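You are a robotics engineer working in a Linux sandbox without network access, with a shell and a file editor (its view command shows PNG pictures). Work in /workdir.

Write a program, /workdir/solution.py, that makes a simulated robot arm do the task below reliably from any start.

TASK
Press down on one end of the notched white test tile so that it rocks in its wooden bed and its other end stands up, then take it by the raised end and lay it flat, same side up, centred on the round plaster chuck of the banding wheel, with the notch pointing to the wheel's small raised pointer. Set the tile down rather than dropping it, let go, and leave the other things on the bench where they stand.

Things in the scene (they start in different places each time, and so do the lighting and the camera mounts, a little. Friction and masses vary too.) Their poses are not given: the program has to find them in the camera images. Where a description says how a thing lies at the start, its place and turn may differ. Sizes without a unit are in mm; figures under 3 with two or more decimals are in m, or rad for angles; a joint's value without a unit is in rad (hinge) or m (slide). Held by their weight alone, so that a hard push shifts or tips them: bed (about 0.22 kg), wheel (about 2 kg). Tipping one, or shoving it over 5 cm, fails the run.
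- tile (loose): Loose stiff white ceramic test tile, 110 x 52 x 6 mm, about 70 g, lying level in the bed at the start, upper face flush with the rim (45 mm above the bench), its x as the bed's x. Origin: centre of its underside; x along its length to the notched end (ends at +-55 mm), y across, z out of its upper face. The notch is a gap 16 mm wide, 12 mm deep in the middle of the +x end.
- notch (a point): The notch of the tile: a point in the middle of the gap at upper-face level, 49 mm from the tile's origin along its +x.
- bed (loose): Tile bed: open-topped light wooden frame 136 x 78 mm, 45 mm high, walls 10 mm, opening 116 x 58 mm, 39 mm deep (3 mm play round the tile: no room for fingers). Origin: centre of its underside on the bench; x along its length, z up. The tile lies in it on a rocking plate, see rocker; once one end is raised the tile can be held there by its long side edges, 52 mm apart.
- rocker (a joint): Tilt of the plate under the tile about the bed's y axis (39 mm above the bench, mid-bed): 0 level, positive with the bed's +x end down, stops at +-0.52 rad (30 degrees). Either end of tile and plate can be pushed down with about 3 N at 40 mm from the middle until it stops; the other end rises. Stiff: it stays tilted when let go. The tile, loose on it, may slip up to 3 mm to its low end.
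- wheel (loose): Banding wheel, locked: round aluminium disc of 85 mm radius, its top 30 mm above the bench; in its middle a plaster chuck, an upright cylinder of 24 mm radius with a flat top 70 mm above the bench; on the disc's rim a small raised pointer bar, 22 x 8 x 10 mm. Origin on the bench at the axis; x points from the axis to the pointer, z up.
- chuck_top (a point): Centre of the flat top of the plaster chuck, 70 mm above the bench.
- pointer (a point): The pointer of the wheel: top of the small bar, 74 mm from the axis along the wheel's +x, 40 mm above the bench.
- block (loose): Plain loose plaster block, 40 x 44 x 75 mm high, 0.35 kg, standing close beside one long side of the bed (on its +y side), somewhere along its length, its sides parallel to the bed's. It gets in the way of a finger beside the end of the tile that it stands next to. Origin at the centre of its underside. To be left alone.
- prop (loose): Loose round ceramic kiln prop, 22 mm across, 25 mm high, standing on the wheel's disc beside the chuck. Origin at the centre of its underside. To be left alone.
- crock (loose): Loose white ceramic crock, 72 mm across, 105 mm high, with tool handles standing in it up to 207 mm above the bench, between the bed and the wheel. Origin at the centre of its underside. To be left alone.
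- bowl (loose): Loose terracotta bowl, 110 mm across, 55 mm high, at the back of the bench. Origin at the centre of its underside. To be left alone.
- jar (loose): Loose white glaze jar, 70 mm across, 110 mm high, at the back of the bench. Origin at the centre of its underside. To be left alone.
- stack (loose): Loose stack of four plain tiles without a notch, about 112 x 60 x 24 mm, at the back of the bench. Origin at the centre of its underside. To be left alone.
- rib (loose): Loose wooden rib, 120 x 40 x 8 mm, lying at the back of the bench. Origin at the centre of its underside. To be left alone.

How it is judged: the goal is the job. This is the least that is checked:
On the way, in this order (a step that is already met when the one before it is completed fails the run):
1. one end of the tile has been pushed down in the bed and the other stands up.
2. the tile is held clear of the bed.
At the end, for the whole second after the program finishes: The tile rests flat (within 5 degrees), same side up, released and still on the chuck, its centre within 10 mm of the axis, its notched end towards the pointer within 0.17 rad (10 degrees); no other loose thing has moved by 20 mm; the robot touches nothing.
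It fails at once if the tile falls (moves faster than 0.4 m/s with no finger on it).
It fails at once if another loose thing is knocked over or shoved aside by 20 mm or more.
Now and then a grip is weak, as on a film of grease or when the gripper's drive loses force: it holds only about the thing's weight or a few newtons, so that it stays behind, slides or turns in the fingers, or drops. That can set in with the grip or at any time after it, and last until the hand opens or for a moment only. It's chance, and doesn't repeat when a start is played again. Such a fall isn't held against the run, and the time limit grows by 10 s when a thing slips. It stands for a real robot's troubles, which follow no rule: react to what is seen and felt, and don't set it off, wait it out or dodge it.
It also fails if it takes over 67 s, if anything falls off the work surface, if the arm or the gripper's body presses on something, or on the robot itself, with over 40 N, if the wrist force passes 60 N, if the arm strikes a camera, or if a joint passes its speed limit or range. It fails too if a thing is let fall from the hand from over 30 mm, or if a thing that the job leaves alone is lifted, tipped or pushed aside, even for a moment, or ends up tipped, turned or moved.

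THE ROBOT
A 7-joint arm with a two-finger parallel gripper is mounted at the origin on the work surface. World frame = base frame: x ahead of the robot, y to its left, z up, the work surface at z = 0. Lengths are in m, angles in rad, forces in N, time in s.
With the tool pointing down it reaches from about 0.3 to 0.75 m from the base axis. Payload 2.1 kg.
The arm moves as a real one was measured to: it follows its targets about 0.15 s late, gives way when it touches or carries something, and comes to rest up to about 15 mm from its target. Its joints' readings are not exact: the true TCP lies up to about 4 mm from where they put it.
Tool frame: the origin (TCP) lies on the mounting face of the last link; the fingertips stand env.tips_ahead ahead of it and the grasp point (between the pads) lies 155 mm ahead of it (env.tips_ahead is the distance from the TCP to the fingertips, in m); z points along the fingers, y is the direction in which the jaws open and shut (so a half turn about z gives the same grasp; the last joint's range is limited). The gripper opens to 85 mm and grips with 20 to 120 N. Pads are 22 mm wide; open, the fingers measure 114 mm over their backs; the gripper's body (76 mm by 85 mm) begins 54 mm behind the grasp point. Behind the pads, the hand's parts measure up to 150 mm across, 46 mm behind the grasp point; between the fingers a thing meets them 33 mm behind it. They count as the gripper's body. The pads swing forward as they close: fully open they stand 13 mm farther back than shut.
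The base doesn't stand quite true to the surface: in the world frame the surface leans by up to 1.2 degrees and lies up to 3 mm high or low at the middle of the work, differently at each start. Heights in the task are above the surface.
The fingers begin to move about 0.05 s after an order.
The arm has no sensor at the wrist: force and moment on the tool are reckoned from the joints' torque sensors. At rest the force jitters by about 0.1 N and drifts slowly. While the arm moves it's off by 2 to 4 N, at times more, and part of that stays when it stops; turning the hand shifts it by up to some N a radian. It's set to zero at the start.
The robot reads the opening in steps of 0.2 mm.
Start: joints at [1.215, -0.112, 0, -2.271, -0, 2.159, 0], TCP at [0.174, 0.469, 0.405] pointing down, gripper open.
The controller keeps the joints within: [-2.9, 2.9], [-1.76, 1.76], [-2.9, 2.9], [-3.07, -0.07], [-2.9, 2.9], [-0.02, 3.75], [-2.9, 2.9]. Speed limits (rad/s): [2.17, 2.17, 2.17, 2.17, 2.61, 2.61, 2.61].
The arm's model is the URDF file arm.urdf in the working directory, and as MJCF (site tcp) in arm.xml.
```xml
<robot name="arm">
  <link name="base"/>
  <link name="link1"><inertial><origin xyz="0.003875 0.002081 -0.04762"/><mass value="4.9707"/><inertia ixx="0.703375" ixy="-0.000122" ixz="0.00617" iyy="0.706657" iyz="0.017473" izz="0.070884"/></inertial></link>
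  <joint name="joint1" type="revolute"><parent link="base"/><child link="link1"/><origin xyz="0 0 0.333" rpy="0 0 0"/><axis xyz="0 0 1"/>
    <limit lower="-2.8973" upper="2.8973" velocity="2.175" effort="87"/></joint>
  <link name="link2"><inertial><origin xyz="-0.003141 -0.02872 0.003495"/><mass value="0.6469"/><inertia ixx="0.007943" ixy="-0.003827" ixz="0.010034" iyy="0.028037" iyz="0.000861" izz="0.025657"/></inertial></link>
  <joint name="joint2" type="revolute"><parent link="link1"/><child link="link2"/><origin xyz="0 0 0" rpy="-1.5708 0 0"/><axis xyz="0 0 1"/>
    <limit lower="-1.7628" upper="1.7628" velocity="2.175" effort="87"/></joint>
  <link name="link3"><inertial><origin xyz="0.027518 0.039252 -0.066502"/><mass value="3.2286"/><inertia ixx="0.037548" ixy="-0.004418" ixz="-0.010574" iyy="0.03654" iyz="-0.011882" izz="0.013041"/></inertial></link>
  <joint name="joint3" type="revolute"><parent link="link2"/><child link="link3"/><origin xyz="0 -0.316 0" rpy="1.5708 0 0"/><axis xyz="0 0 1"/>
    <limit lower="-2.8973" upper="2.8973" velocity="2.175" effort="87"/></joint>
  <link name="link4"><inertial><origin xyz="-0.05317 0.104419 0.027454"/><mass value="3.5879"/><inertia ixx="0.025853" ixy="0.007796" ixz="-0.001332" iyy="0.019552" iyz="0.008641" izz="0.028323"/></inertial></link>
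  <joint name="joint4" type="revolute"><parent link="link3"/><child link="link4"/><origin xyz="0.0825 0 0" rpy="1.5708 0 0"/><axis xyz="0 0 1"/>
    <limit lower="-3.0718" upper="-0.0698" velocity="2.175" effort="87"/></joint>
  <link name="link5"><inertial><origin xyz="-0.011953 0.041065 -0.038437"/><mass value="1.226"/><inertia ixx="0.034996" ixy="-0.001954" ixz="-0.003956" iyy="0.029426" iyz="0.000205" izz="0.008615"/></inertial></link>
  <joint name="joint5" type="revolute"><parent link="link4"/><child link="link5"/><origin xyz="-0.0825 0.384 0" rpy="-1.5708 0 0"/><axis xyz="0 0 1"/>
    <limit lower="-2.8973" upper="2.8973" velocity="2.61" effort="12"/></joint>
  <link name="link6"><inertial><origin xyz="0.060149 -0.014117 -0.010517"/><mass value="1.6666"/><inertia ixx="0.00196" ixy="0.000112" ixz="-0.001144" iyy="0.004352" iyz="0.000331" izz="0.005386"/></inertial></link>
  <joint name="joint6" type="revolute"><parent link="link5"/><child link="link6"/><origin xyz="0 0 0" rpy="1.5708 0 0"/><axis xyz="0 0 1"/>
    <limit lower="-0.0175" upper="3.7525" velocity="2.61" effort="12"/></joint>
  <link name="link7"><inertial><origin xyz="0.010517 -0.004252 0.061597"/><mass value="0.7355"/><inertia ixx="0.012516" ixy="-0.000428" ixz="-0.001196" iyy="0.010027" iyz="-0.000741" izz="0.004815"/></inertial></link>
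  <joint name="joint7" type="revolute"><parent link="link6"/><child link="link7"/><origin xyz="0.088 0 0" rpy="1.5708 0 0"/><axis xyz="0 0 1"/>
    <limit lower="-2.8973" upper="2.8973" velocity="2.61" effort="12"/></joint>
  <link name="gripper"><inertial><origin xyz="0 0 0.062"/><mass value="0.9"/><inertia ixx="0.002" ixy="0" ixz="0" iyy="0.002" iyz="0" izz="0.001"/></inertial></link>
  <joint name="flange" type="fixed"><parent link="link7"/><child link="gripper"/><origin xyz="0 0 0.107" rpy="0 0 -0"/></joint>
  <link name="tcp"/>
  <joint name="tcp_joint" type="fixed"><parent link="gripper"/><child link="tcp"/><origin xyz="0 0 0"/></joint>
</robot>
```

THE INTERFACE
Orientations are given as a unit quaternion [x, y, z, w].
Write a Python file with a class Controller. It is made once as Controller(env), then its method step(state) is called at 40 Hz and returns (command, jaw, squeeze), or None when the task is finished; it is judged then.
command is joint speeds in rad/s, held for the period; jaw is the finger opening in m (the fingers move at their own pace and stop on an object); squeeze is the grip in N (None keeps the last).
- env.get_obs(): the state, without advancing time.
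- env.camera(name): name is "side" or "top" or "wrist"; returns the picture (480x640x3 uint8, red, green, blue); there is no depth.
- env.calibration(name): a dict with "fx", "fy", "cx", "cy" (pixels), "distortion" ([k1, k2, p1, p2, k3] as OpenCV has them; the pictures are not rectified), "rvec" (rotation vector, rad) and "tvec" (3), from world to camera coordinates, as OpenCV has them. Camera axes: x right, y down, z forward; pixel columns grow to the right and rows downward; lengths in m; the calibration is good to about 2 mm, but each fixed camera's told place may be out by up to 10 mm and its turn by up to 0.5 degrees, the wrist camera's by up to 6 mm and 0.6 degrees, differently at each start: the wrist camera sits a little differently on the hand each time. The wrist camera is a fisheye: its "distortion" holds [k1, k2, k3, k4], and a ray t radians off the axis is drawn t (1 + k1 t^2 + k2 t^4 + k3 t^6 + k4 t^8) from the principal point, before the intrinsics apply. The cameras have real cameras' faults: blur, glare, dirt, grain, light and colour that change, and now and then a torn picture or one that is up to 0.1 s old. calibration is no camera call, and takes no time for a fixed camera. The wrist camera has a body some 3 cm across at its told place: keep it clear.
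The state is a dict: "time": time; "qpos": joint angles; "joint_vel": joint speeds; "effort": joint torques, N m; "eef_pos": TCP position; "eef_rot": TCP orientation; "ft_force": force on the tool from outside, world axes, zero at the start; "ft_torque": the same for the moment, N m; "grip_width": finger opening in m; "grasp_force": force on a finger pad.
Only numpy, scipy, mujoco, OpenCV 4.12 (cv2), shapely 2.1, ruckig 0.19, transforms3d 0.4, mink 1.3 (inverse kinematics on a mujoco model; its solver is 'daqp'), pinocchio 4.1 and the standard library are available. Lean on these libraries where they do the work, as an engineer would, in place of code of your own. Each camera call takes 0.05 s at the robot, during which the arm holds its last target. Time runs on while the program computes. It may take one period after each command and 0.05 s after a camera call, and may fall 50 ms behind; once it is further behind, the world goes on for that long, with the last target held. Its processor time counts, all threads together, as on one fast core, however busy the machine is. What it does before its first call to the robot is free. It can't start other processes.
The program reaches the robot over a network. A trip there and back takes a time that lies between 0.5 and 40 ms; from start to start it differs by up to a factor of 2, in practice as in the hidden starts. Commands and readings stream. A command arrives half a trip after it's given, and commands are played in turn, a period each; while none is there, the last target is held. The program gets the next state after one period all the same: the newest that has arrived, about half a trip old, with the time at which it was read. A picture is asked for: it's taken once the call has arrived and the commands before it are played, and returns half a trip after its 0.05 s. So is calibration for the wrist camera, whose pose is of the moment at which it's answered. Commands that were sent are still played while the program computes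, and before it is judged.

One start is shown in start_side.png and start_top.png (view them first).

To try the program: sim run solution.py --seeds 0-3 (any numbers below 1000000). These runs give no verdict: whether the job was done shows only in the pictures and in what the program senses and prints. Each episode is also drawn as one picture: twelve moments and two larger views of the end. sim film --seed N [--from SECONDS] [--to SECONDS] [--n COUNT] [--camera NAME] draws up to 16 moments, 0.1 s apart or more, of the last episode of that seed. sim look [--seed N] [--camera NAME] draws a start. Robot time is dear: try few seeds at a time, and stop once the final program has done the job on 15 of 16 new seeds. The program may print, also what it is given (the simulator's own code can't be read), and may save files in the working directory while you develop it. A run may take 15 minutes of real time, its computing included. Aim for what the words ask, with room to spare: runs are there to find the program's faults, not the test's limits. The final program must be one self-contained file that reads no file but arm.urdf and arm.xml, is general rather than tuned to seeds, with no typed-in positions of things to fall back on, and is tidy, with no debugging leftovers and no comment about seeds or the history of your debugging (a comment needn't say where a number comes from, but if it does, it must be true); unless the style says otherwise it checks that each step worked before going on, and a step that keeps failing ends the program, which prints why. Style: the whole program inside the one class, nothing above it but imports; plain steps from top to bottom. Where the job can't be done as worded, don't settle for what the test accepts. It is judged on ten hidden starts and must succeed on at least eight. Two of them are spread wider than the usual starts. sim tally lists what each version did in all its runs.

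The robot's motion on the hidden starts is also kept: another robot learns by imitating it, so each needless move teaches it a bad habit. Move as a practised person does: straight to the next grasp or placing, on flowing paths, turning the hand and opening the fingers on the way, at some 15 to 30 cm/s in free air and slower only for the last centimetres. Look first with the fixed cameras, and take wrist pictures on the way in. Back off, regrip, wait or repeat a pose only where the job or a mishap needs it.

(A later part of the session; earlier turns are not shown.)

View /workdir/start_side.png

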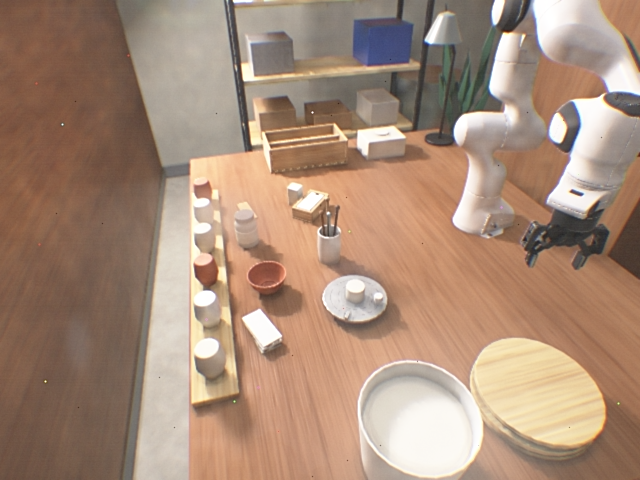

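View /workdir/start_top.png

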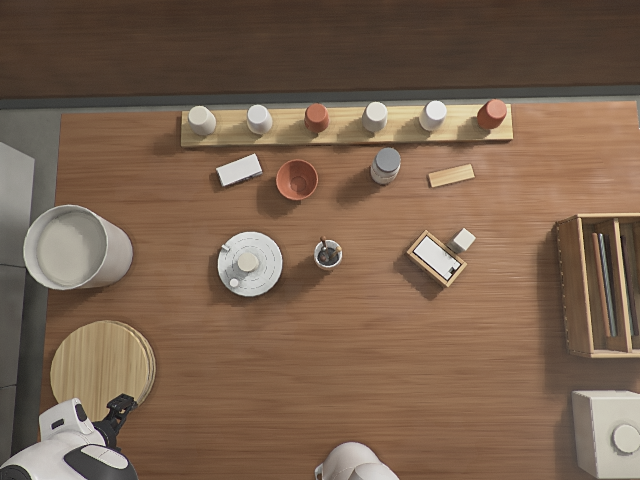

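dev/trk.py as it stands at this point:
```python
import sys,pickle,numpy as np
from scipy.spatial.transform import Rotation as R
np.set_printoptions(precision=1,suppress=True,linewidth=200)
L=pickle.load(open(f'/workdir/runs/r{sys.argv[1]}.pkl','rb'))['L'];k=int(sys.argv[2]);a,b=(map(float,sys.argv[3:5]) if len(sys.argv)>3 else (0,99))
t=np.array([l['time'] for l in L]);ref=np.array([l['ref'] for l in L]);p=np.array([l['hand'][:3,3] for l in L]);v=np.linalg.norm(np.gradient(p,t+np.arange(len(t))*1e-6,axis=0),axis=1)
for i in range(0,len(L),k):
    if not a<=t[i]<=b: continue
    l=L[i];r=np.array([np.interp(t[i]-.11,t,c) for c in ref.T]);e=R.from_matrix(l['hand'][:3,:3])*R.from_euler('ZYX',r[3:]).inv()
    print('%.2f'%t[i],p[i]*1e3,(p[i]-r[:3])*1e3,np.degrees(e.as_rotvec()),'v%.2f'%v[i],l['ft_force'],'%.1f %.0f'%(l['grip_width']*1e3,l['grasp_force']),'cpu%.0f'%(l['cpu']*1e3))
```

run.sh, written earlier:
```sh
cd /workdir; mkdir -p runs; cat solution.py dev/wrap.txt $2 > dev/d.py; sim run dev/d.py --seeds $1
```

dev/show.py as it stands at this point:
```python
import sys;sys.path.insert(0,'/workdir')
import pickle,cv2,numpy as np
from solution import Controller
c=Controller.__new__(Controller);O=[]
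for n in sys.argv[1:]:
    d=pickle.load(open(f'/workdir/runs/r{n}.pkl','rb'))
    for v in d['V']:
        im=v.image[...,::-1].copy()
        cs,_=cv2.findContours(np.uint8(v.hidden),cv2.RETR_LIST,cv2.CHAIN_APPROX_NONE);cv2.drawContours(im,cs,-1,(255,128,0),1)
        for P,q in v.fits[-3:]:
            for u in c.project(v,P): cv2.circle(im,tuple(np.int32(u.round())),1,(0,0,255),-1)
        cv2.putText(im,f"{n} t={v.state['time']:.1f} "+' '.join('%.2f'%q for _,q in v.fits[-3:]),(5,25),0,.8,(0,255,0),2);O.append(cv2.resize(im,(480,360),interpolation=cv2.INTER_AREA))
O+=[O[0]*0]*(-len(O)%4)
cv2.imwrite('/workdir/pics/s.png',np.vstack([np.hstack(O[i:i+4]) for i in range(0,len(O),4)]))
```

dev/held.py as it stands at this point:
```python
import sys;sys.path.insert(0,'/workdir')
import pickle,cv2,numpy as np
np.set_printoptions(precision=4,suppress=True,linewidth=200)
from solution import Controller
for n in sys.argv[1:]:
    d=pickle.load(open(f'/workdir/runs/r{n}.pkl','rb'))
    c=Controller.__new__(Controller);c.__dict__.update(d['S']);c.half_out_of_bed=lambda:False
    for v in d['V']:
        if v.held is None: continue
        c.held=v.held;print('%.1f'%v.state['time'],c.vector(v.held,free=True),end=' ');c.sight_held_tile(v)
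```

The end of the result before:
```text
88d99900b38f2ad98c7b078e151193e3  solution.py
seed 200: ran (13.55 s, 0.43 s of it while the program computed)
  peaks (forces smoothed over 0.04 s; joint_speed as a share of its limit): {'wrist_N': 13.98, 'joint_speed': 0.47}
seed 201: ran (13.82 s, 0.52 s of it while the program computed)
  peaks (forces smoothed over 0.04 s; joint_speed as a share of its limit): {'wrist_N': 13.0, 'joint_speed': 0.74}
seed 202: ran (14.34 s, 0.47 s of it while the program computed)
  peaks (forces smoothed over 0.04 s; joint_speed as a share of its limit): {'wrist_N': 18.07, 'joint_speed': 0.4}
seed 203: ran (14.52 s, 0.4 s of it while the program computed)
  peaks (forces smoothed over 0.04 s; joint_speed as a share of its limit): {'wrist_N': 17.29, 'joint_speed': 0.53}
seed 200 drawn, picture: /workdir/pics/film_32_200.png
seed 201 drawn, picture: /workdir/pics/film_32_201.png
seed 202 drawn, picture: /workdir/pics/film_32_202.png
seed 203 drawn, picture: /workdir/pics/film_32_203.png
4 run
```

```bash
cd /workdir && cat > dev/ends.py <<'E'
import sys,glob,cv2,numpy as np,os
O=[]
for k in sys.argv[1:]:
    im=cv2.imread(max(glob.glob(f'/workdir/pics/film_*_{k}.png'),key=os.path.getmtime))
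    a=np.hstack([cv2.resize(im[675+60:675+390,150:500],(477,450),interpolation=cv2.INTER_CUBIC),im[675:1125,700:1130]]);cv2.putText(a,k,(5,30),0,1,(0,255,0),2);O.append(a)
O+=[O[0]*0]*(len(O)%2)
cv2.imwrite('/workdir/pics/s.png',np.vstack([np.hstack(O[i:i+2]) for i in range(0,len(O),2)]))
E
python dev/ends.py 200 201 202 203; sim tally | tail -2
```

View /workdir/pics/s.png

```text
version 15, dev/d.py: 1 runs, on seeds 53; peak wrist force 23 N, highest fall 6 mm, largest shift of a thing to be left alone 0 mm
version 16, solution.py as it stands: 4 runs, on seeds 200-203; peak wrist force 18 N, highest fall 0 mm, largest shift of a thing to be left alone 0 mm
```

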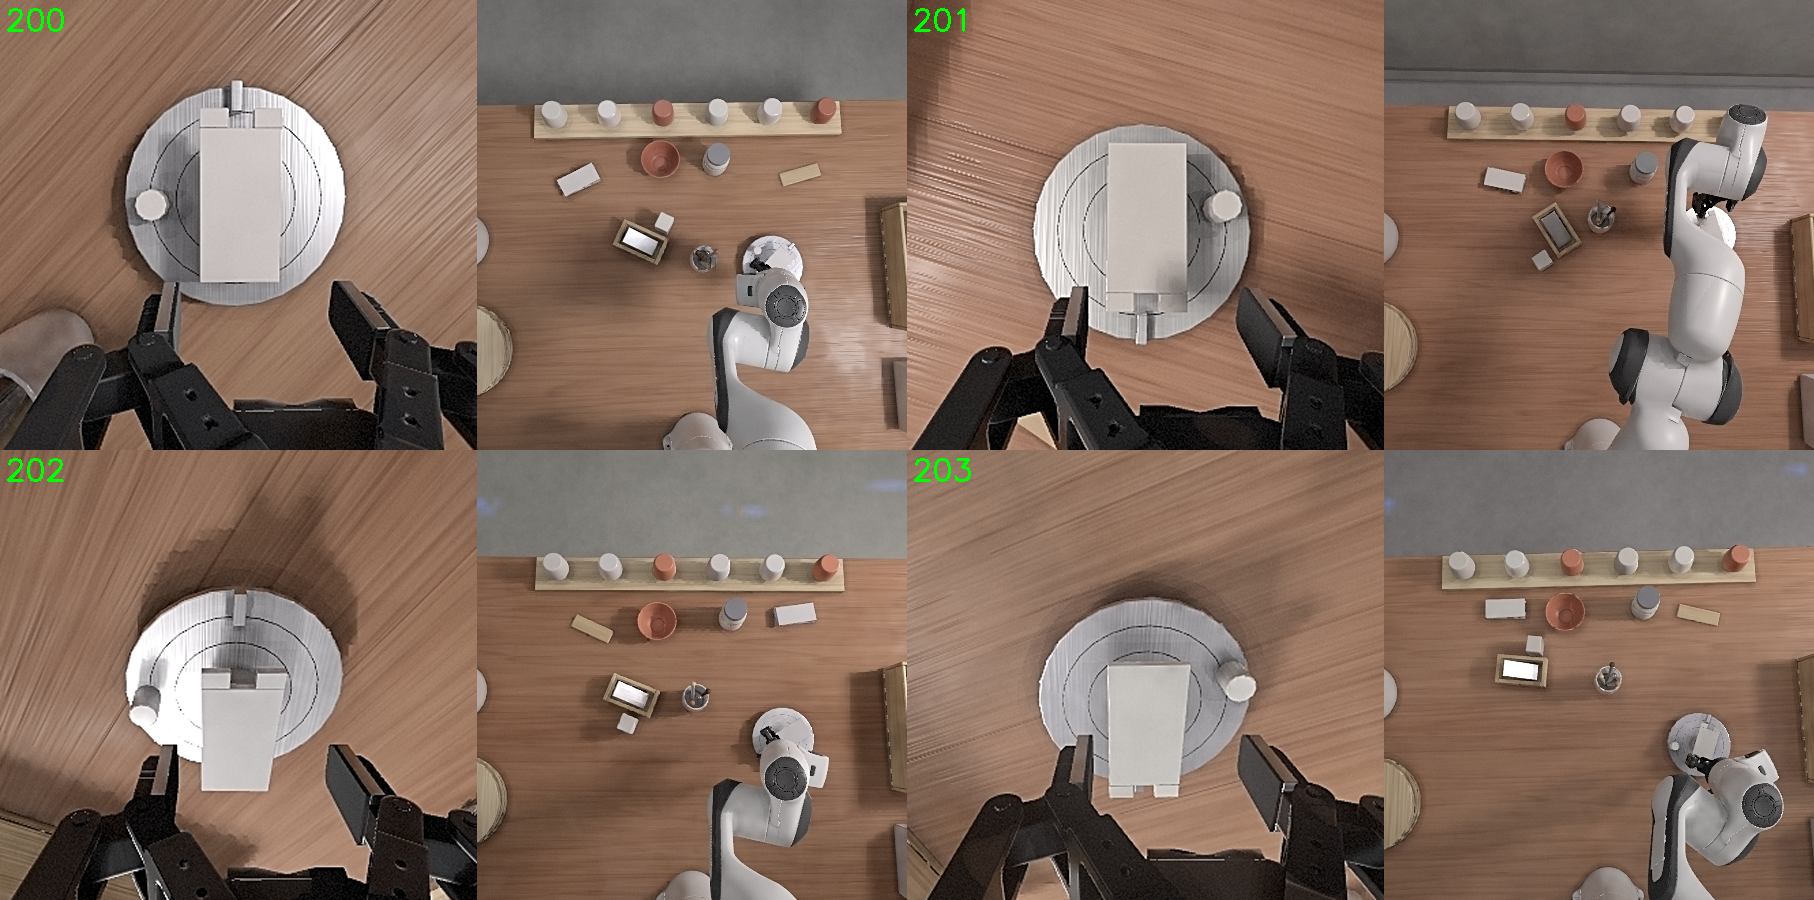

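```bash
cd /workdir && sim run solution.py --seeds 204-209 | grep -v drawn; python dev/ends.py 204 205 206 207 208 209; sim tally | tail -1
```

View /workdir/pics/s.png

```text
seed 204: ran (13.57 s, 0.45 s of it while the program computed)
  peaks (forces smoothed over 0.04 s; joint_speed as a share of its limit): {'wrist_N': 16.29, 'joint_speed': 0.68}
seed 205: ran (12.91 s, 0.47 s of it while the program computed)
  peaks (forces smoothed over 0.04 s; joint_speed as a share of its limit): {'wrist_N': 20.83, 'joint_speed': 0.46}
seed 206: ran (13.96 s, 0.42 s of it while the program computed)
  peaks (forces smoothed over 0.04 s; joint_speed as a share of its limit): {'wrist_N': 17.34, 'joint_speed': 0.54}
seed 207: ran (13.09 s, 0.41 s of it while the program computed)
  peaks (forces smoothed over 0.04 s; joint_speed as a share of its limit): {'wrist_N': 15.7, 'joint_speed': 0.42}
seed 208: ran (13.69 s, 0.41 s of it while the program computed)
  peaks (forces smoothed over 0.04 s; joint_speed as a share of its limit): {'wrist_N': 20.25, 'joint_speed': 0.84}
seed 209: ran (15.5 s, 0.42 s of it while the program computed)
  peaks (forces smoothed over 0.04 s; joint_speed as a share of its limit): {'wrist_N': 14.01, 'joint_speed': 0.56}
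6 run
version 16, solution.py as it stands: 10 runs, on seeds 200-209; peak wrist force 21 N, highest fall 0 mm, largest shift of a thing to be left alone 0 mm
```

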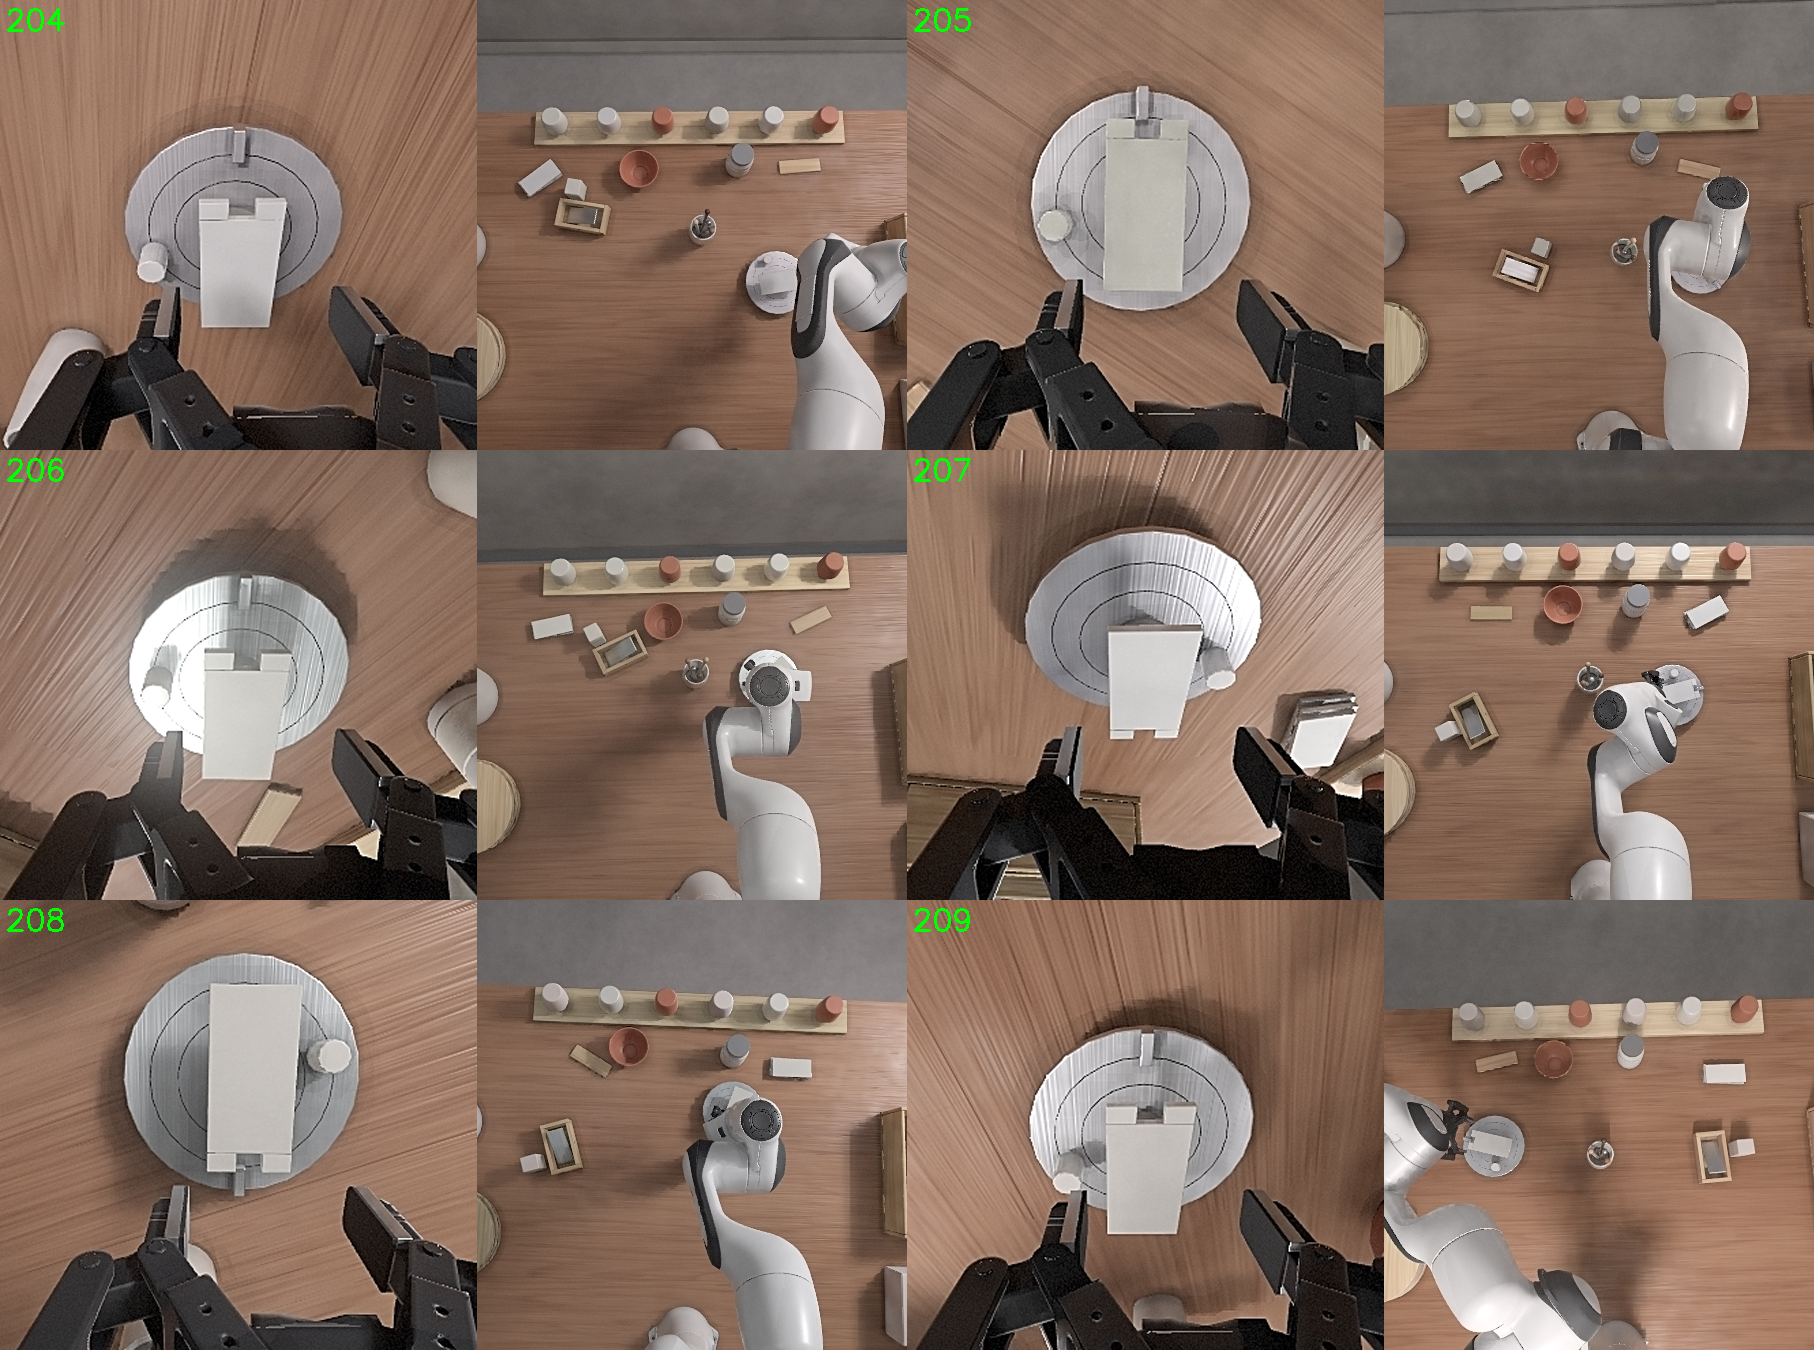

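```bash
cd /workdir && sim run solution.py --seeds 210-215 | grep -v drawn; python dev/ends.py 210 211 212 213 214 215; sim tally | tail -1
```

View /workdir/pics/s.png

```text
seed 210: ran (14.9 s, 0.38 s of it while the program computed)
  peaks (forces smoothed over 0.04 s; joint_speed as a share of its limit): {'wrist_N': 19.0, 'joint_speed': 0.63}
seed 211: ran (13.27 s, 0.44 s of it while the program computed)
  peaks (forces smoothed over 0.04 s; joint_speed as a share of its limit): {'wrist_N': 16.66, 'joint_speed': 0.34}
seed 212: ran (14.72 s, 0.36 s of it while the program computed)
  peaks (forces smoothed over 0.04 s; joint_speed as a share of its limit): {'wrist_N': 14.92, 'joint_speed': 0.57}
seed 213: ran (19.12 s, 0.47 s of it while the program computed)
  peaks (forces smoothed over 0.04 s; joint_speed as a share of its limit): {'wrist_N': 17.4, 'joint_speed': 0.83}
  printed:
    8.1 s: the grip has given way
seed 214: ran (21.41 s, 3.3 s of it while the program computed)
  peaks (forces smoothed over 0.04 s; joint_speed as a share of its limit): {'wrist_N': 18.13, 'joint_speed': 0.32}
  printed:
    4.6 s: the hand has bumped into something
    Giving up: the tile is nowhere to be seen
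seed 215: ran (21.47 s, 0.89 s of it while the program computed)
  peaks (forces smoothed over 0.04 s; joint_speed as a share of its limit): {'wrist_N': 16.22, 'joint_speed': 0.67}
  printed:
    12.9 s: the tile does not lie true on the chuck
6 run
version 16, solution.py as it stands: 16 runs, on seeds 200-215; peak wrist force 21 N, highest fall 0 mm, largest shift of a thing to be left alone 0 mm
```

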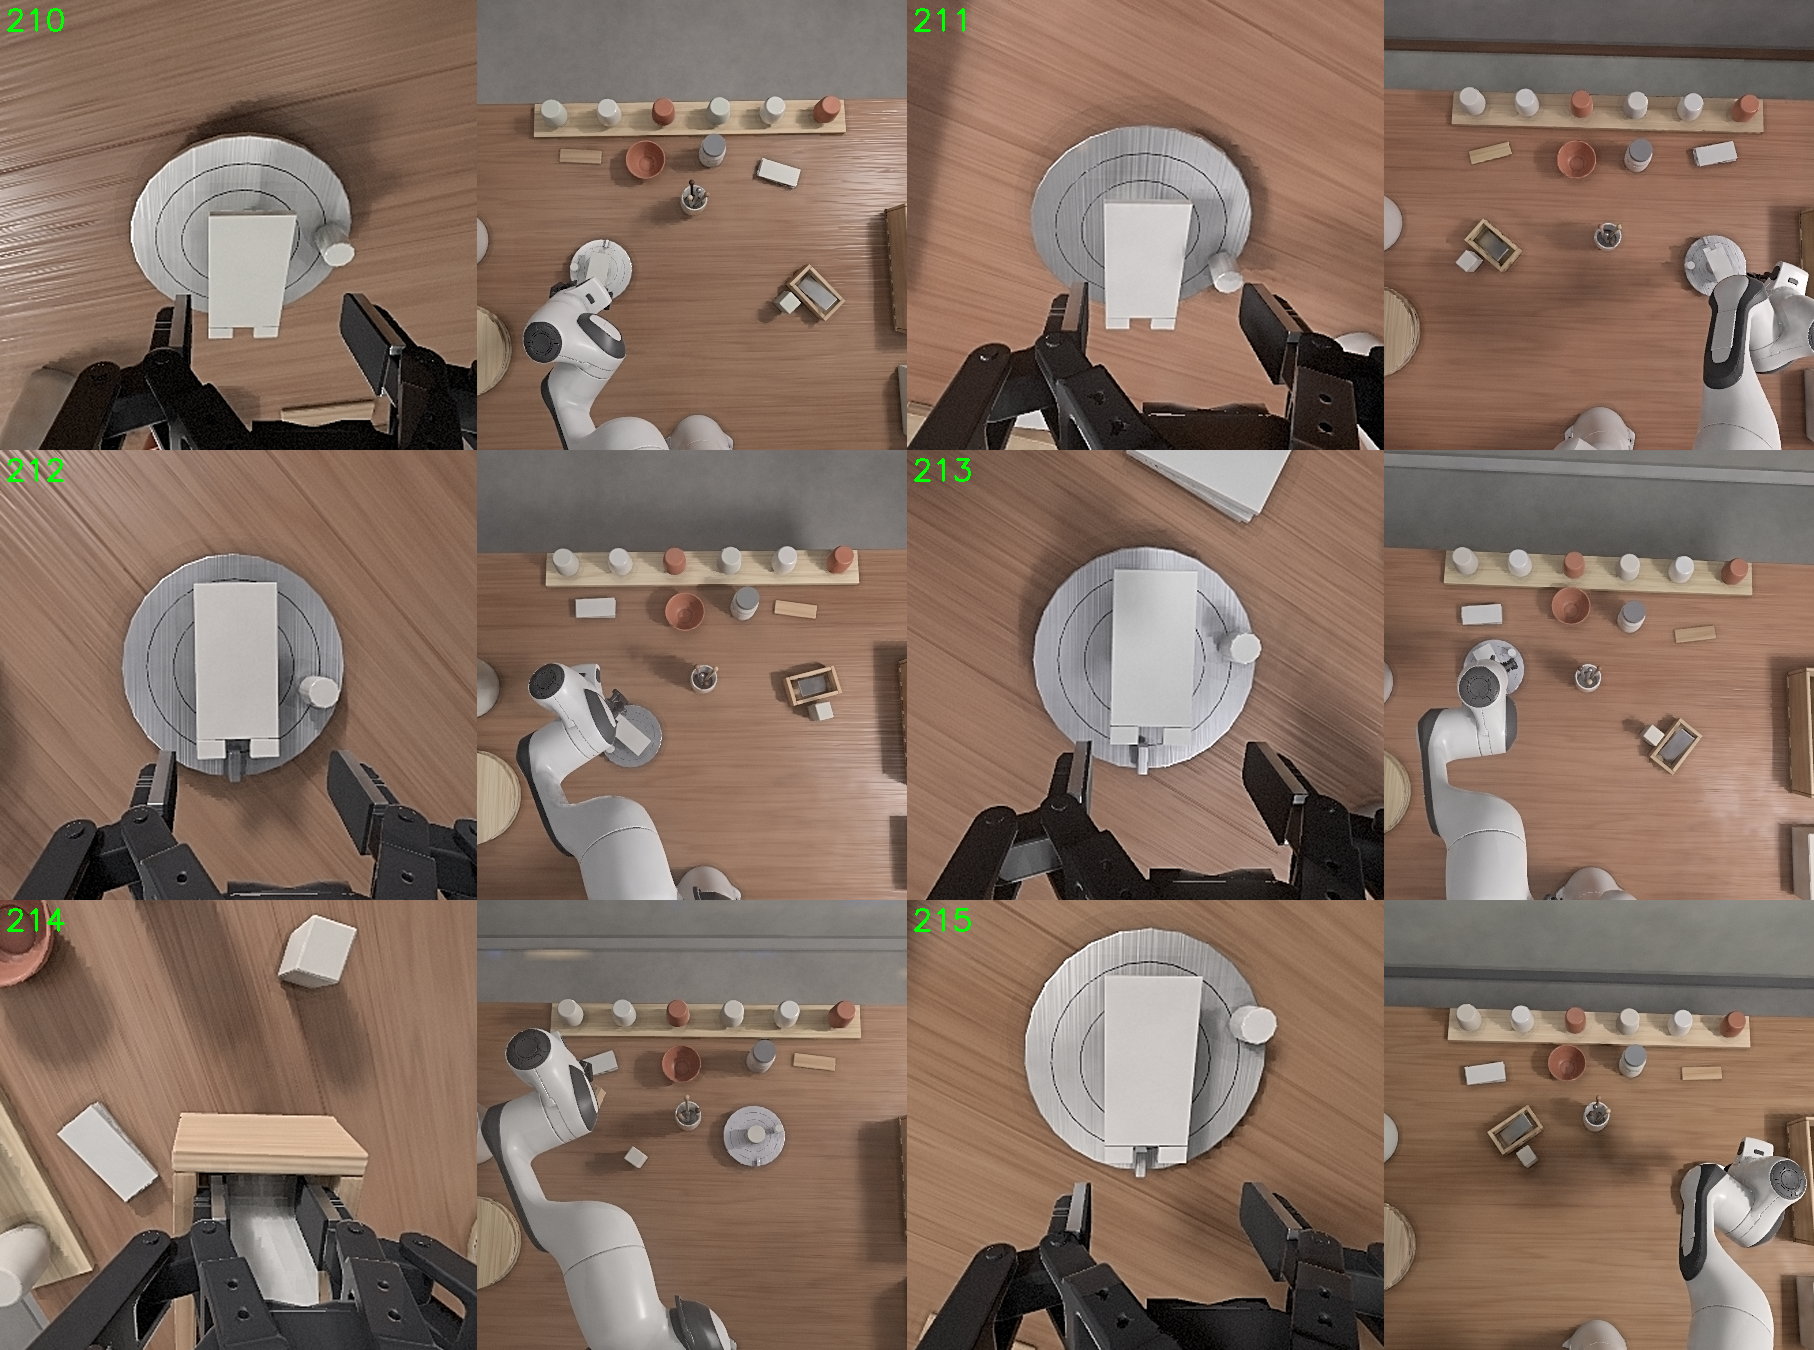

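```bash
cd /workdir && cp solution.py dev/solution_v16.py; cat > dev/pr.txt <<'E'

Wrapped = Controller
class Controller(Wrapped):
    def sight_bed(s,v,h):
        super().sight_bed(v,h);print('bed',s.vector(s.bed),h)
    def sight_wheel(s,v,t,h):
        super().sight_wheel(v,t,h);print('wheel',s.vector(s.wheel),np.array(h), None if s.held is None else s.vector(s.held,0))
    def spot_on_chuck(s,v):
        t=super().spot_on_chuck(v);print('chuck',None if t is None else s.vector(np.linalg.inv(s.wheel)@t,0),[round(q,2) for _,q in v.fits[-8:]]);return t
    def step(s,st):
        if st['time']>16 and s.held is None and not hasattr(s,'taken_at'): s.script=iter(())
        return super().step(st)
E
sh dev/run.sh 214-215 dev/pr.txt | grep -v drawn; python dev/show.py 25 26
```

View /workdir/pics/s.png

```text
seed 214: ran (17.35 s, 2.1 s of it while the program computed)
  peaks (forces smoothed over 0.04 s; joint_speed as a share of its limit): {'wrist_N': 17.92, 'joint_speed': 0.28}
  printed:
    bed [ 0.5505  0.2292 -0.0002  2.5187  0.      0.    ] [np.float64(-0.00018045255312461837)]
    bed [0.5485 0.2307 0.003  2.5184 0.     0.    ] [np.float64(-0.00018045255312461837), np.float64(0.0062556757620001345)]
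    bed [0.5459 0.2332 0.0046 2.5239 0.     0.    ] [np.float64(-0.00018045255312461837), np.float64(0.0062556757620001345), np.float64(0.004632883761468617)]
    4.6 s: the hand has bumped into something
    chuck None [np.float64(0.05), np.float64(0.0), np.float64(0.03), np.float64(0.03), np.float64(0.23), np.float64(0.31), np.float64(0.17), np.float64(0.33)]
    chuck None [np.float64(0.11), np.float64(0.16), np.float64(0.13), np.float64(0.19), np.float64(0.17), np.float64(0.17), np.float64(0.21), np.float64(0.2)]
    log 26
seed 215: ran (13.64 s, 0.45 s of it while the program computed)
  peaks (forces smoothed over 0.04 s; joint_speed as a share of its limit): {'wrist_N': 16.32, 'joint_speed': 0.44}
  printed:
    bed [0.5786 0.2357 0.0009 2.2118 0.     0.    ] [np.float64(0.0009331779545023518)]
    bed [0.578  0.2353 0.0011 2.2074 0.     0.    ] [np.float64(0.0009331779545023518), np.float64(0.0013571120476572164)]
    bed [0.5771 0.2363 0.0009 2.2036 0.     0.    ] [np.float64(0.0009331779545023518), np.float64(0.0013571120476572164), np.float64(0.0001570072288575137)]
    wheel [ 0.4096 -0.3146  0.0075  0.5061  0.      0.    ] [0.0075] [ 0.0398  0.     -0.0047  0.      0.2593  0.    ]
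    wheel [ 0.4126 -0.3137  0.0069  0.5061  0.      0.    ] [0.0075 0.0062] [ 0.0398  0.     -0.0047  0.      0.2593  0.    ]
    wheel [ 0.4117 -0.313   0.0062  0.5061  0.      0.    ] [0.0075 0.0062 0.0057] [ 0.0398  0.     -0.0047  0.      0.2593  0.    ]
    wheel [ 0.4117 -0.313   0.0048  0.5061  0.      0.    ] [0.0048] None
    chuck [ 0.0028 -0.0016  0.0707 -0.0101  0.      0.    ] [np.float64(0.81), np.float64(0.84), np.float64(0.28), np.float64(0.37), np.float64(0.78), np.float64(0.81), np.float64(0.21), np.float64(0.21)]
    log 25
2 run
```

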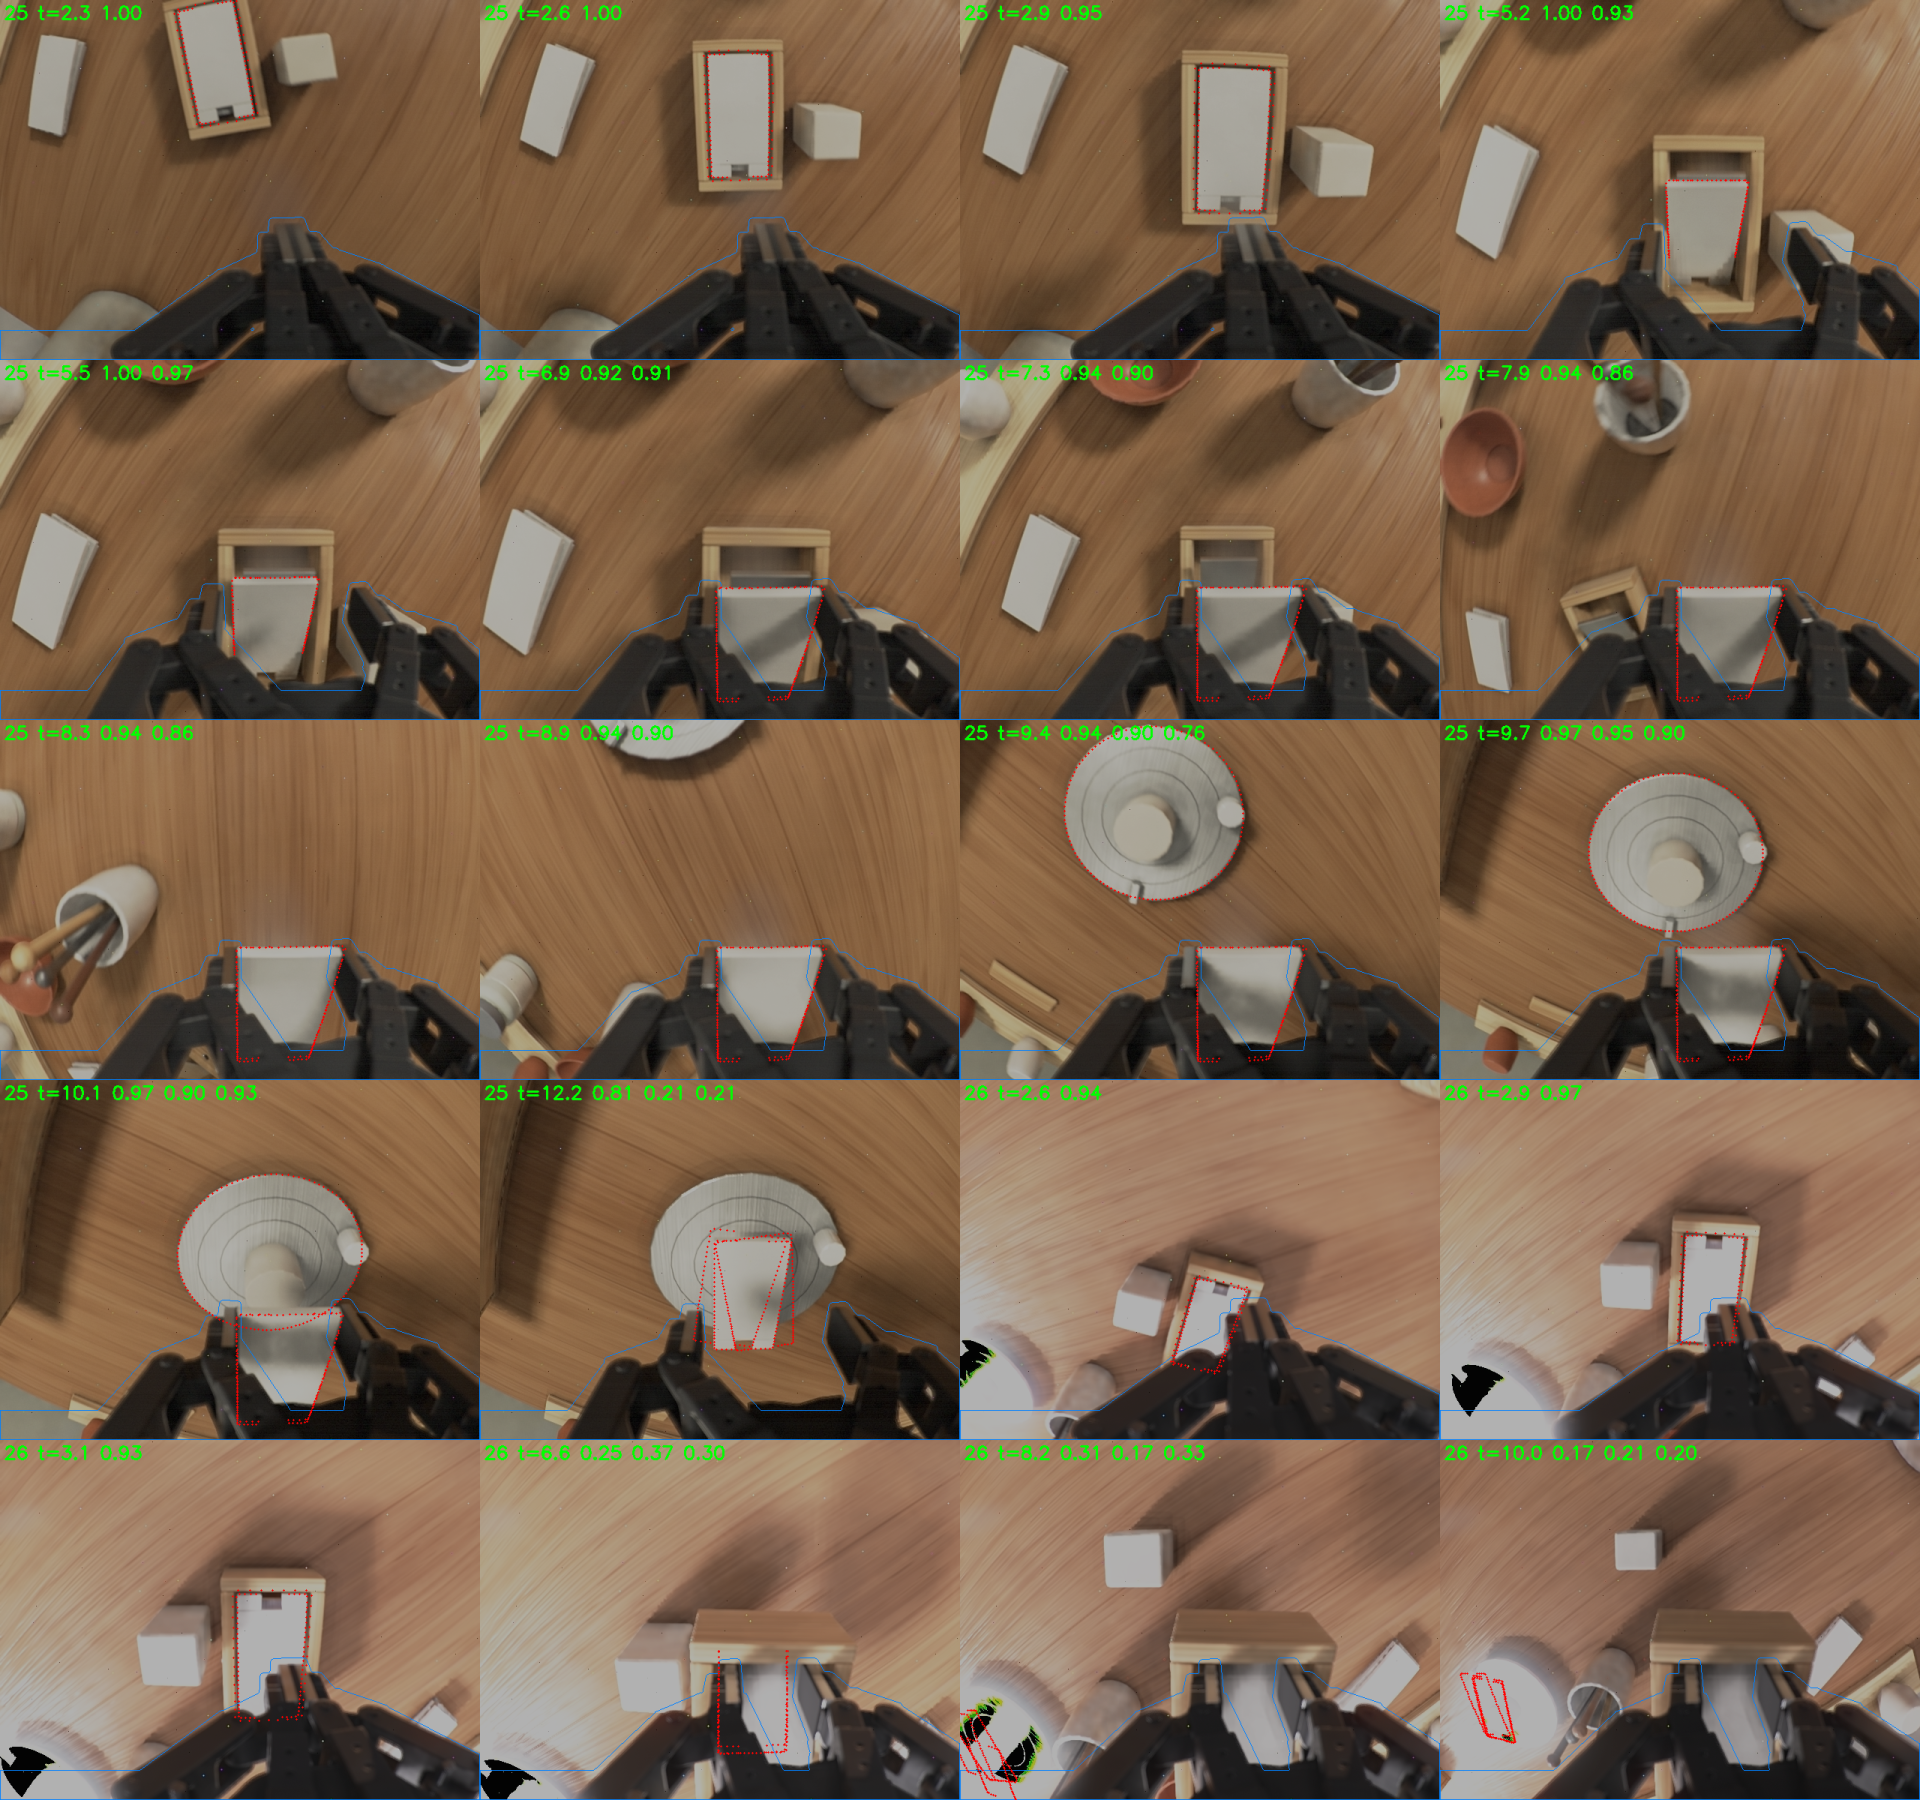

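```bash
cd /workdir && python dev/trk.py 26 2 3.0 5 | cut -c1-130; python - <<'E'
import pickle,numpy as np
for n in range(4,27):
    d=pickle.load(open(f'runs/r{n}.pkl','rb'));L=d['L'];z0=d['S']['bed'][2,3]
    z=np.array([l['hand'][2,3] for l in L])-z0;t=np.array([l['time'] for l in L]);f=np.array([l['ft_force'][2] for l in L]);w=np.array([l['grip_width'] for l in L])
    i=np.argmax(w<.002);j=i+np.argmax(w[i:]>.004);k=i+np.argmin(z[i:j])
    b=np.median(f[i:k][(z[i:k]<.075)&(z[i:k]>.05)]);m=(z[i:k]<.046)&(z[i:k]>.033)
    print(n,'stop z %.1f'%(z[k]*1e3),'rock force %.1f'%(f[i:k][m].max()-b),'peak %.1f'%(f[i:j].max()-b))
E
sed -n '/    def follow/,/def wait/p' solution.py
```

```text
3.00 [523.7 248.3 146.2] [ 3.6 -2.3  0.7] [-0.1 -0.2 -0.8] v0.16 [8.6 3.2 2.7] 0.0 0 cpu0
3.13 [522.4 251.8 119.8] [ 2.2  0.9 -0. ] [-0.  -0.2 -0.3] v0.22 [7.1 3.5 1.7] 0.0 0 cpu12
3.18 [521.7 252.4 108.5] [ 2.1  1.  -3.1] [-0.  -0.2 -0.3] v0.22 [ 6.5  3.8 -0.4] 0.0 0 cpu0
3.23 [521.5 252.5  98.7] [ 2.4  0.5 -4.7] [-0.  -0.1 -0.3] v0.17 [ 7.8  3.6 -1.3] 0.0 0 cpu0
3.28 [521.6 252.6  91.5] [ 2.9  0.3 -4.9] [-0.  -0.1 -0.4] v0.12 [ 8.   2.8 -0.6] 0.0 0 cpu1
3.33 [521.4 252.8  86.1] [ 3.1  0.2 -4.1] [-0.  -0.1 -0.4] v0.09 [8.6 3.1 0.2] 0.0 0 cpu0
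3.38 [521. 253.  82.] [ 3.   0.2 -2.7] [-0.  -0.1 -0.4] v0.08 [8.8 3.3 0.7] 0.0 0 cpu2
3.43 [520.4 253.1  78.5] [ 2.6  0.1 -1.4] [-0.  -0.1 -0.4] v0.07 [9.1 2.9 1.3] 0.0 0 cpu1
3.48 [519.7 253.   75.2] [ 2.  -0.2 -0.4] [-0.1 -0.  -0.4] v0.07 [8.3 2.6 1.3] 0.0 0 cpu0
3.53 [519.  252.8  72. ] [ 1.4 -0.5  0.3] [-0.1  0.  -0.4] v0.06 [8.2 2.  0.7] 0.0 0 cpu1
3.58 [518.4 252.5  68.9] [ 0.9 -0.8  0.6] [-0.1  0.1 -0.4] v0.06 [8.8 2.8 0.4] 0.0 0 cpu0
3.63 [518.  252.3  66. ] [ 0.6 -1.   0.7] [-0.1  0.1 -0.4] v0.06 [8.  2.6 0.6] 0.0 0 cpu0
3.68 [517.8 252.3  63.2] [ 0.4 -1.1  0.6] [-0.1  0.1 -0.4] v0.05 [7.7 3.1 0.8] 0.0 0 cpu1
3.73 [517.8 252.3  60.5] [ 0.4 -1.1  0.5] [-0.1  0.1 -0.4] v0.05 [7.5 3.4 0.9] 0.0 0 cpu0
3.78 [517.7 252.4  57.9] [ 0.3 -1.   0.3] [-0.1  0.1 -0.4] v0.05 [8.4 3.  0.8] 0.0 0 cpu0
3.83 [517.7 252.6  55.1] [ 0.3 -0.9  0.1] [-0.1  0.1 -0.4] v0.06 [8.6 3.1 0.5] 0.0 0 cpu0
3.88 [517.6 252.7  52.4] [ 0.3 -0.8 -0.2] [-0.1  0.1 -0.4] v0.05 [7.5 3.3 4.5] 0.0 3 cpu1
3.93 [517.7 253.1  50.4] [ 0.3 -0.4  0.4] [-0.1  0.1 -0.3] v0.03 [7.  2.7 4.8] 0.0 3 cpu1
3.98 [517.7 253.3  49.2] [ 0.3 -0.2  1.7] [-0.1  0.1 -0.3] v0.02 [7.1 2.6 5.5] -0.0 2 cpu0
4.03 [517.6 253.4  48.2] [ 0.3 -0.1  3.1] [-0.   0.1 -0.3] v0.02 [6.8 2.7 5.9] -0.0 2 cpu0
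4.08 [517.6 253.5  46.9] [0.2 0.  4.3] [-0.   0.1 -0.3] v0.03 [6.4 2.9 6.4] -0.0 3 cpu0
4.13 [517.6 253.6  45.2] [0.3 0.1 5.2] [-0.   0.  -0.3] v0.04 [6.8 3.  6.5] -0.0 3 cpu0
4.18 [517.7 253.7  43.1] [0.4 0.2 5.6] [-0.   0.  -0.3] v0.05 [6.6 2.9 6.8] -0.0 3 cpu0
4.23 [517.8 253.9  40.6] [0.4 0.5 5.5] [ 0.  -0.  -0.3] v0.06 [6.3 3.5 6.6] -0.0 3 cpu0
4.28 [517.5 254.3  37.6] [0.2 0.9 5.1] [ 0.  -0.  -0.2] v0.06 [5.9 3.9 6.6] -0.0 3 cpu0
4.33 [517.1 255.2  34.9] [-0.3  1.7  4.8] [ 0.1 -0.  -0.2] v0.05 [6.1 4.7 7.4] -0.0 2 cpu0
4.38 [516.9 255.9  32.5] [-0.5  2.5  4.6] [ 0.1 -0.1 -0.1] v0.03 [ 1.6  2.8 24.9] 0.0 13 cpu0
4.43 [517.3 256.5  33.2] [-0.   1.9 -2.9] [ 0.1 -0.2  0.1] v0.03 [4.2 2.4 9.3] -0.0 5 cpu0
4.48 [517.9 256.8  34.6] [ 0.6  2.2 -1.8] [ 0.2 -0.3  0.1] v0.03 [7.8 2.5 0.6] 0.0 0 cpu0
4.53 [518.4 256.9  35.6] [ 1.1  2.3 -1.5] [ 0.2 -0.4  0.1] v0.02 [8.9 2.9 0.5] 0.0 0 cpu0
4.58 [518.5 257.   36.4] [ 1.2  2.4 -1.6] [ 0.2 -0.4  0.1] v0.02 [8.7 2.8 0.4] 0.0 0 cpu0
4.63 [518.4 256.9  37.1] [ 1.1  2.3 -1.4] [ 0.2 -0.3  0.1] v0.01 [8.8 2.7 0.9] 0.0 0 cpu0
4.68 [518.4 256.8  37.3] [ 1.1  2.2 -1.2] [ 0.2 -0.3  0.1] v0.00 [9.1 2.9 1.2] 2.5 0 cpu0
4.73 [518.4 256.7  37.3] [ 1.1  2.1 -1.3] [ 0.2 -0.3  0.1] v0.00 [8.1 2.5 0.3] 9.6 0 cpu0
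4.78 [518.4 256.5  37.3] [ 1.1  1.9 -1.3] [ 0.2 -0.3  0.1] v0.00 [8.7 2.7 0.4] 17.0 0 cpu0
4.83 [518.5 256.4  37.3] [ 1.2  1.8 -1.3] [ 0.2 -0.3  0.1] v0.00 [8.7 2.7 0.7] 24.6 0 cpu1
4.88 [518.6 256.1  37.2] [ 1.3  1.5 -1.3] [ 0.2 -0.3  0.1] v0.01 [ 9.2  3.2 -1.3] 31.9 28 cpu0
4.93 [518.6 256.   37.2] [ 1.3  1.4 -1.4] [ 0.2 -0.3  0.1] v0.00 [ 8.7  2.9 -1.3] 32.6 44 cpu0
4.98 [518.6 256.   37.2] [ 1.3  1.4 -1.4] [ 0.2 -0.3  0.1] v0.00 [ 8.6  3.1 -1.2] 32.6 44 cpu0
4 stop z 25.9 rock force 6.6 peak 23.3
5 stop z 24.7 rock force 4.9 peak 6.9
6 stop z 29.2 rock force 5.4 peak 15.5
7 stop z 28.8 rock force 5.7 peak 25.9
8 stop z 27.6 rock force 7.0 peak 29.6
9 stop z 26.3 rock force 5.2 peak 16.4
10 stop z 25.1 rock force 4.7 peak 15.2
11 stop z 27.5 rock force 4.7 peak 20.4
12 stop z 25.0 rock force 4.0 peak 17.2
13 stop z 28.6 rock force 5.3 peak 25.0
14 stop z 28.9 rock force 7.1 peak 16.7
15 stop z 26.3 rock force 5.0 peak 15.7
16 stop z 28.8 rock force 7.0 peak 15.1
17 stop z 23.9 rock force 5.4 peak 19.2
18 stop z 26.7 rock force 5.9 peak 22.7
19 stop z 24.0 rock force 5.4 peak 19.4
20 stop z 27.2 rock force 5.8 peak 19.4
21 stop z 26.7 rock force 6.3 peak 23.2
22 stop z 27.5 rock force 6.5 peak 24.4
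23 stop z 28.0 rock force 6.1 peak 16.3
24 stop z 27.8 rock force 6.7 peak 24.5
25 stop z 28.1 rock force 5.5 peak 20.1
26 stop z 27.8 rock force 6.1 peak 24.1
    def follow(self, path, goal=None, slow=0.0, creep=0.05, touch=None, cruise=CRUISE, opening=None, open_at=0.0,
               looks=(), look=None):
        """Run along a path of hand vectors, bending it to where goal() has gone since it was planned.

        The last `slow` metres go at `creep` and end early on a push of `touch` newtons. The wrist view goes
        to look() at the path lengths in looks (negative: from the end). Returns whether the hand touched,
        or None if it had to stop because the goal moved far. A mishap is raised once the hand has stopped.
        """
        planned = path[-1]
        times, lengths, path = self.time_path(path, slow, creep, cruise)
        looks = sorted(at % lengths[-1] for at in looks if abs(at) < lengths[-1] - slow)
        wanted, easing, shift = np.zeros((3, 6))
        clock, pace, forces, stopping, mishap = 0.0, 1.0, [], False, None
        free_force, free_trim, touched = self.state["ft_force"][2], self.trim, False
        while pace > 0 and (clock < times[-1] or abs((wanted - shift) * self.LEVER).max() > 0.0005):
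            elapsed = self.PERIOD
            try:
                to_go = lengths[-1] - np.interp(clock - self.DELAY, times, lengths)
                holds = self.holds_at_all() if to_go < 0.045 else self.holds_firmly()
                if look and self.held is not None and not holds:
                    raise self.Mishap("the grip has given way")
                if self.astray > 0.045:
                    raise self.Mishap("the arm is not following its path")
                if self.picture_next:
                    self.picture_next, before = False, self.state["time"]
                    view = self.wrist_view()
                    elapsed += min(self.state["time"] - before, 0.1)
                    look(view)
                    moved = self.vector(goal(), near=planned[3]) - planned
                    stopping = abs(moved * self.LEVER).max() > 0.05
                    wanted = wanted if stopping else moved
                forces.append(self.state["ft_force"][2])
                if to_go > slow or not touch:
                    free_force, free_trim = np.median(forces[-10:]), self.trim
                    if forces[-1] - free_force > 10 and look:
                        raise self.Mishap("the hand has bumped into something")
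                elif np.mean(forces[-2:]) - free_force > touch:
                    touched = True
                    break
            except self.Mishap as what:
                stopping, mishap, self.picture_next = True, mishap or what, False

            if stopping:
                pace -= elapsed / 0.2
            else:                           # ease off where a joint has to hurry
                pace = np.clip(pace + 8 * elapsed * min(0.7 - abs(self.rate / self.JOINT_SPEED).max(), 0.2), 0.3, 1)
            clock += max(pace, 0) * elapsed
            easing += (wanted - easing) * (1 - np.exp(-elapsed / 0.10))
            shift += (easing - shift) * (1 - np.exp(-elapsed / 0.10))
            self.ref = np.array([np.interp(clock, times, column) for column in path.T]) + shift
            if looks and np.interp(clock, times, lengths) >= looks[0] and not stopping:
                self.picture_next = True
                looks = [at for at in looks if at > looks[0] + 0.025]
            if opening is not None and self.ref[2] > open_at:
                self.jaw = opening
            yield

        self.picture_next, self.trim = False, free_trim
        if touched:
            self.ref = self.vector(self.hand(), near=self.ref[3])
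            self.history, self.rate = [], np.zeros(7)
        if mishap:
            raise mishap
        return None if stopping else touched

    def wait(self, seconds, until=lambda: False):
```

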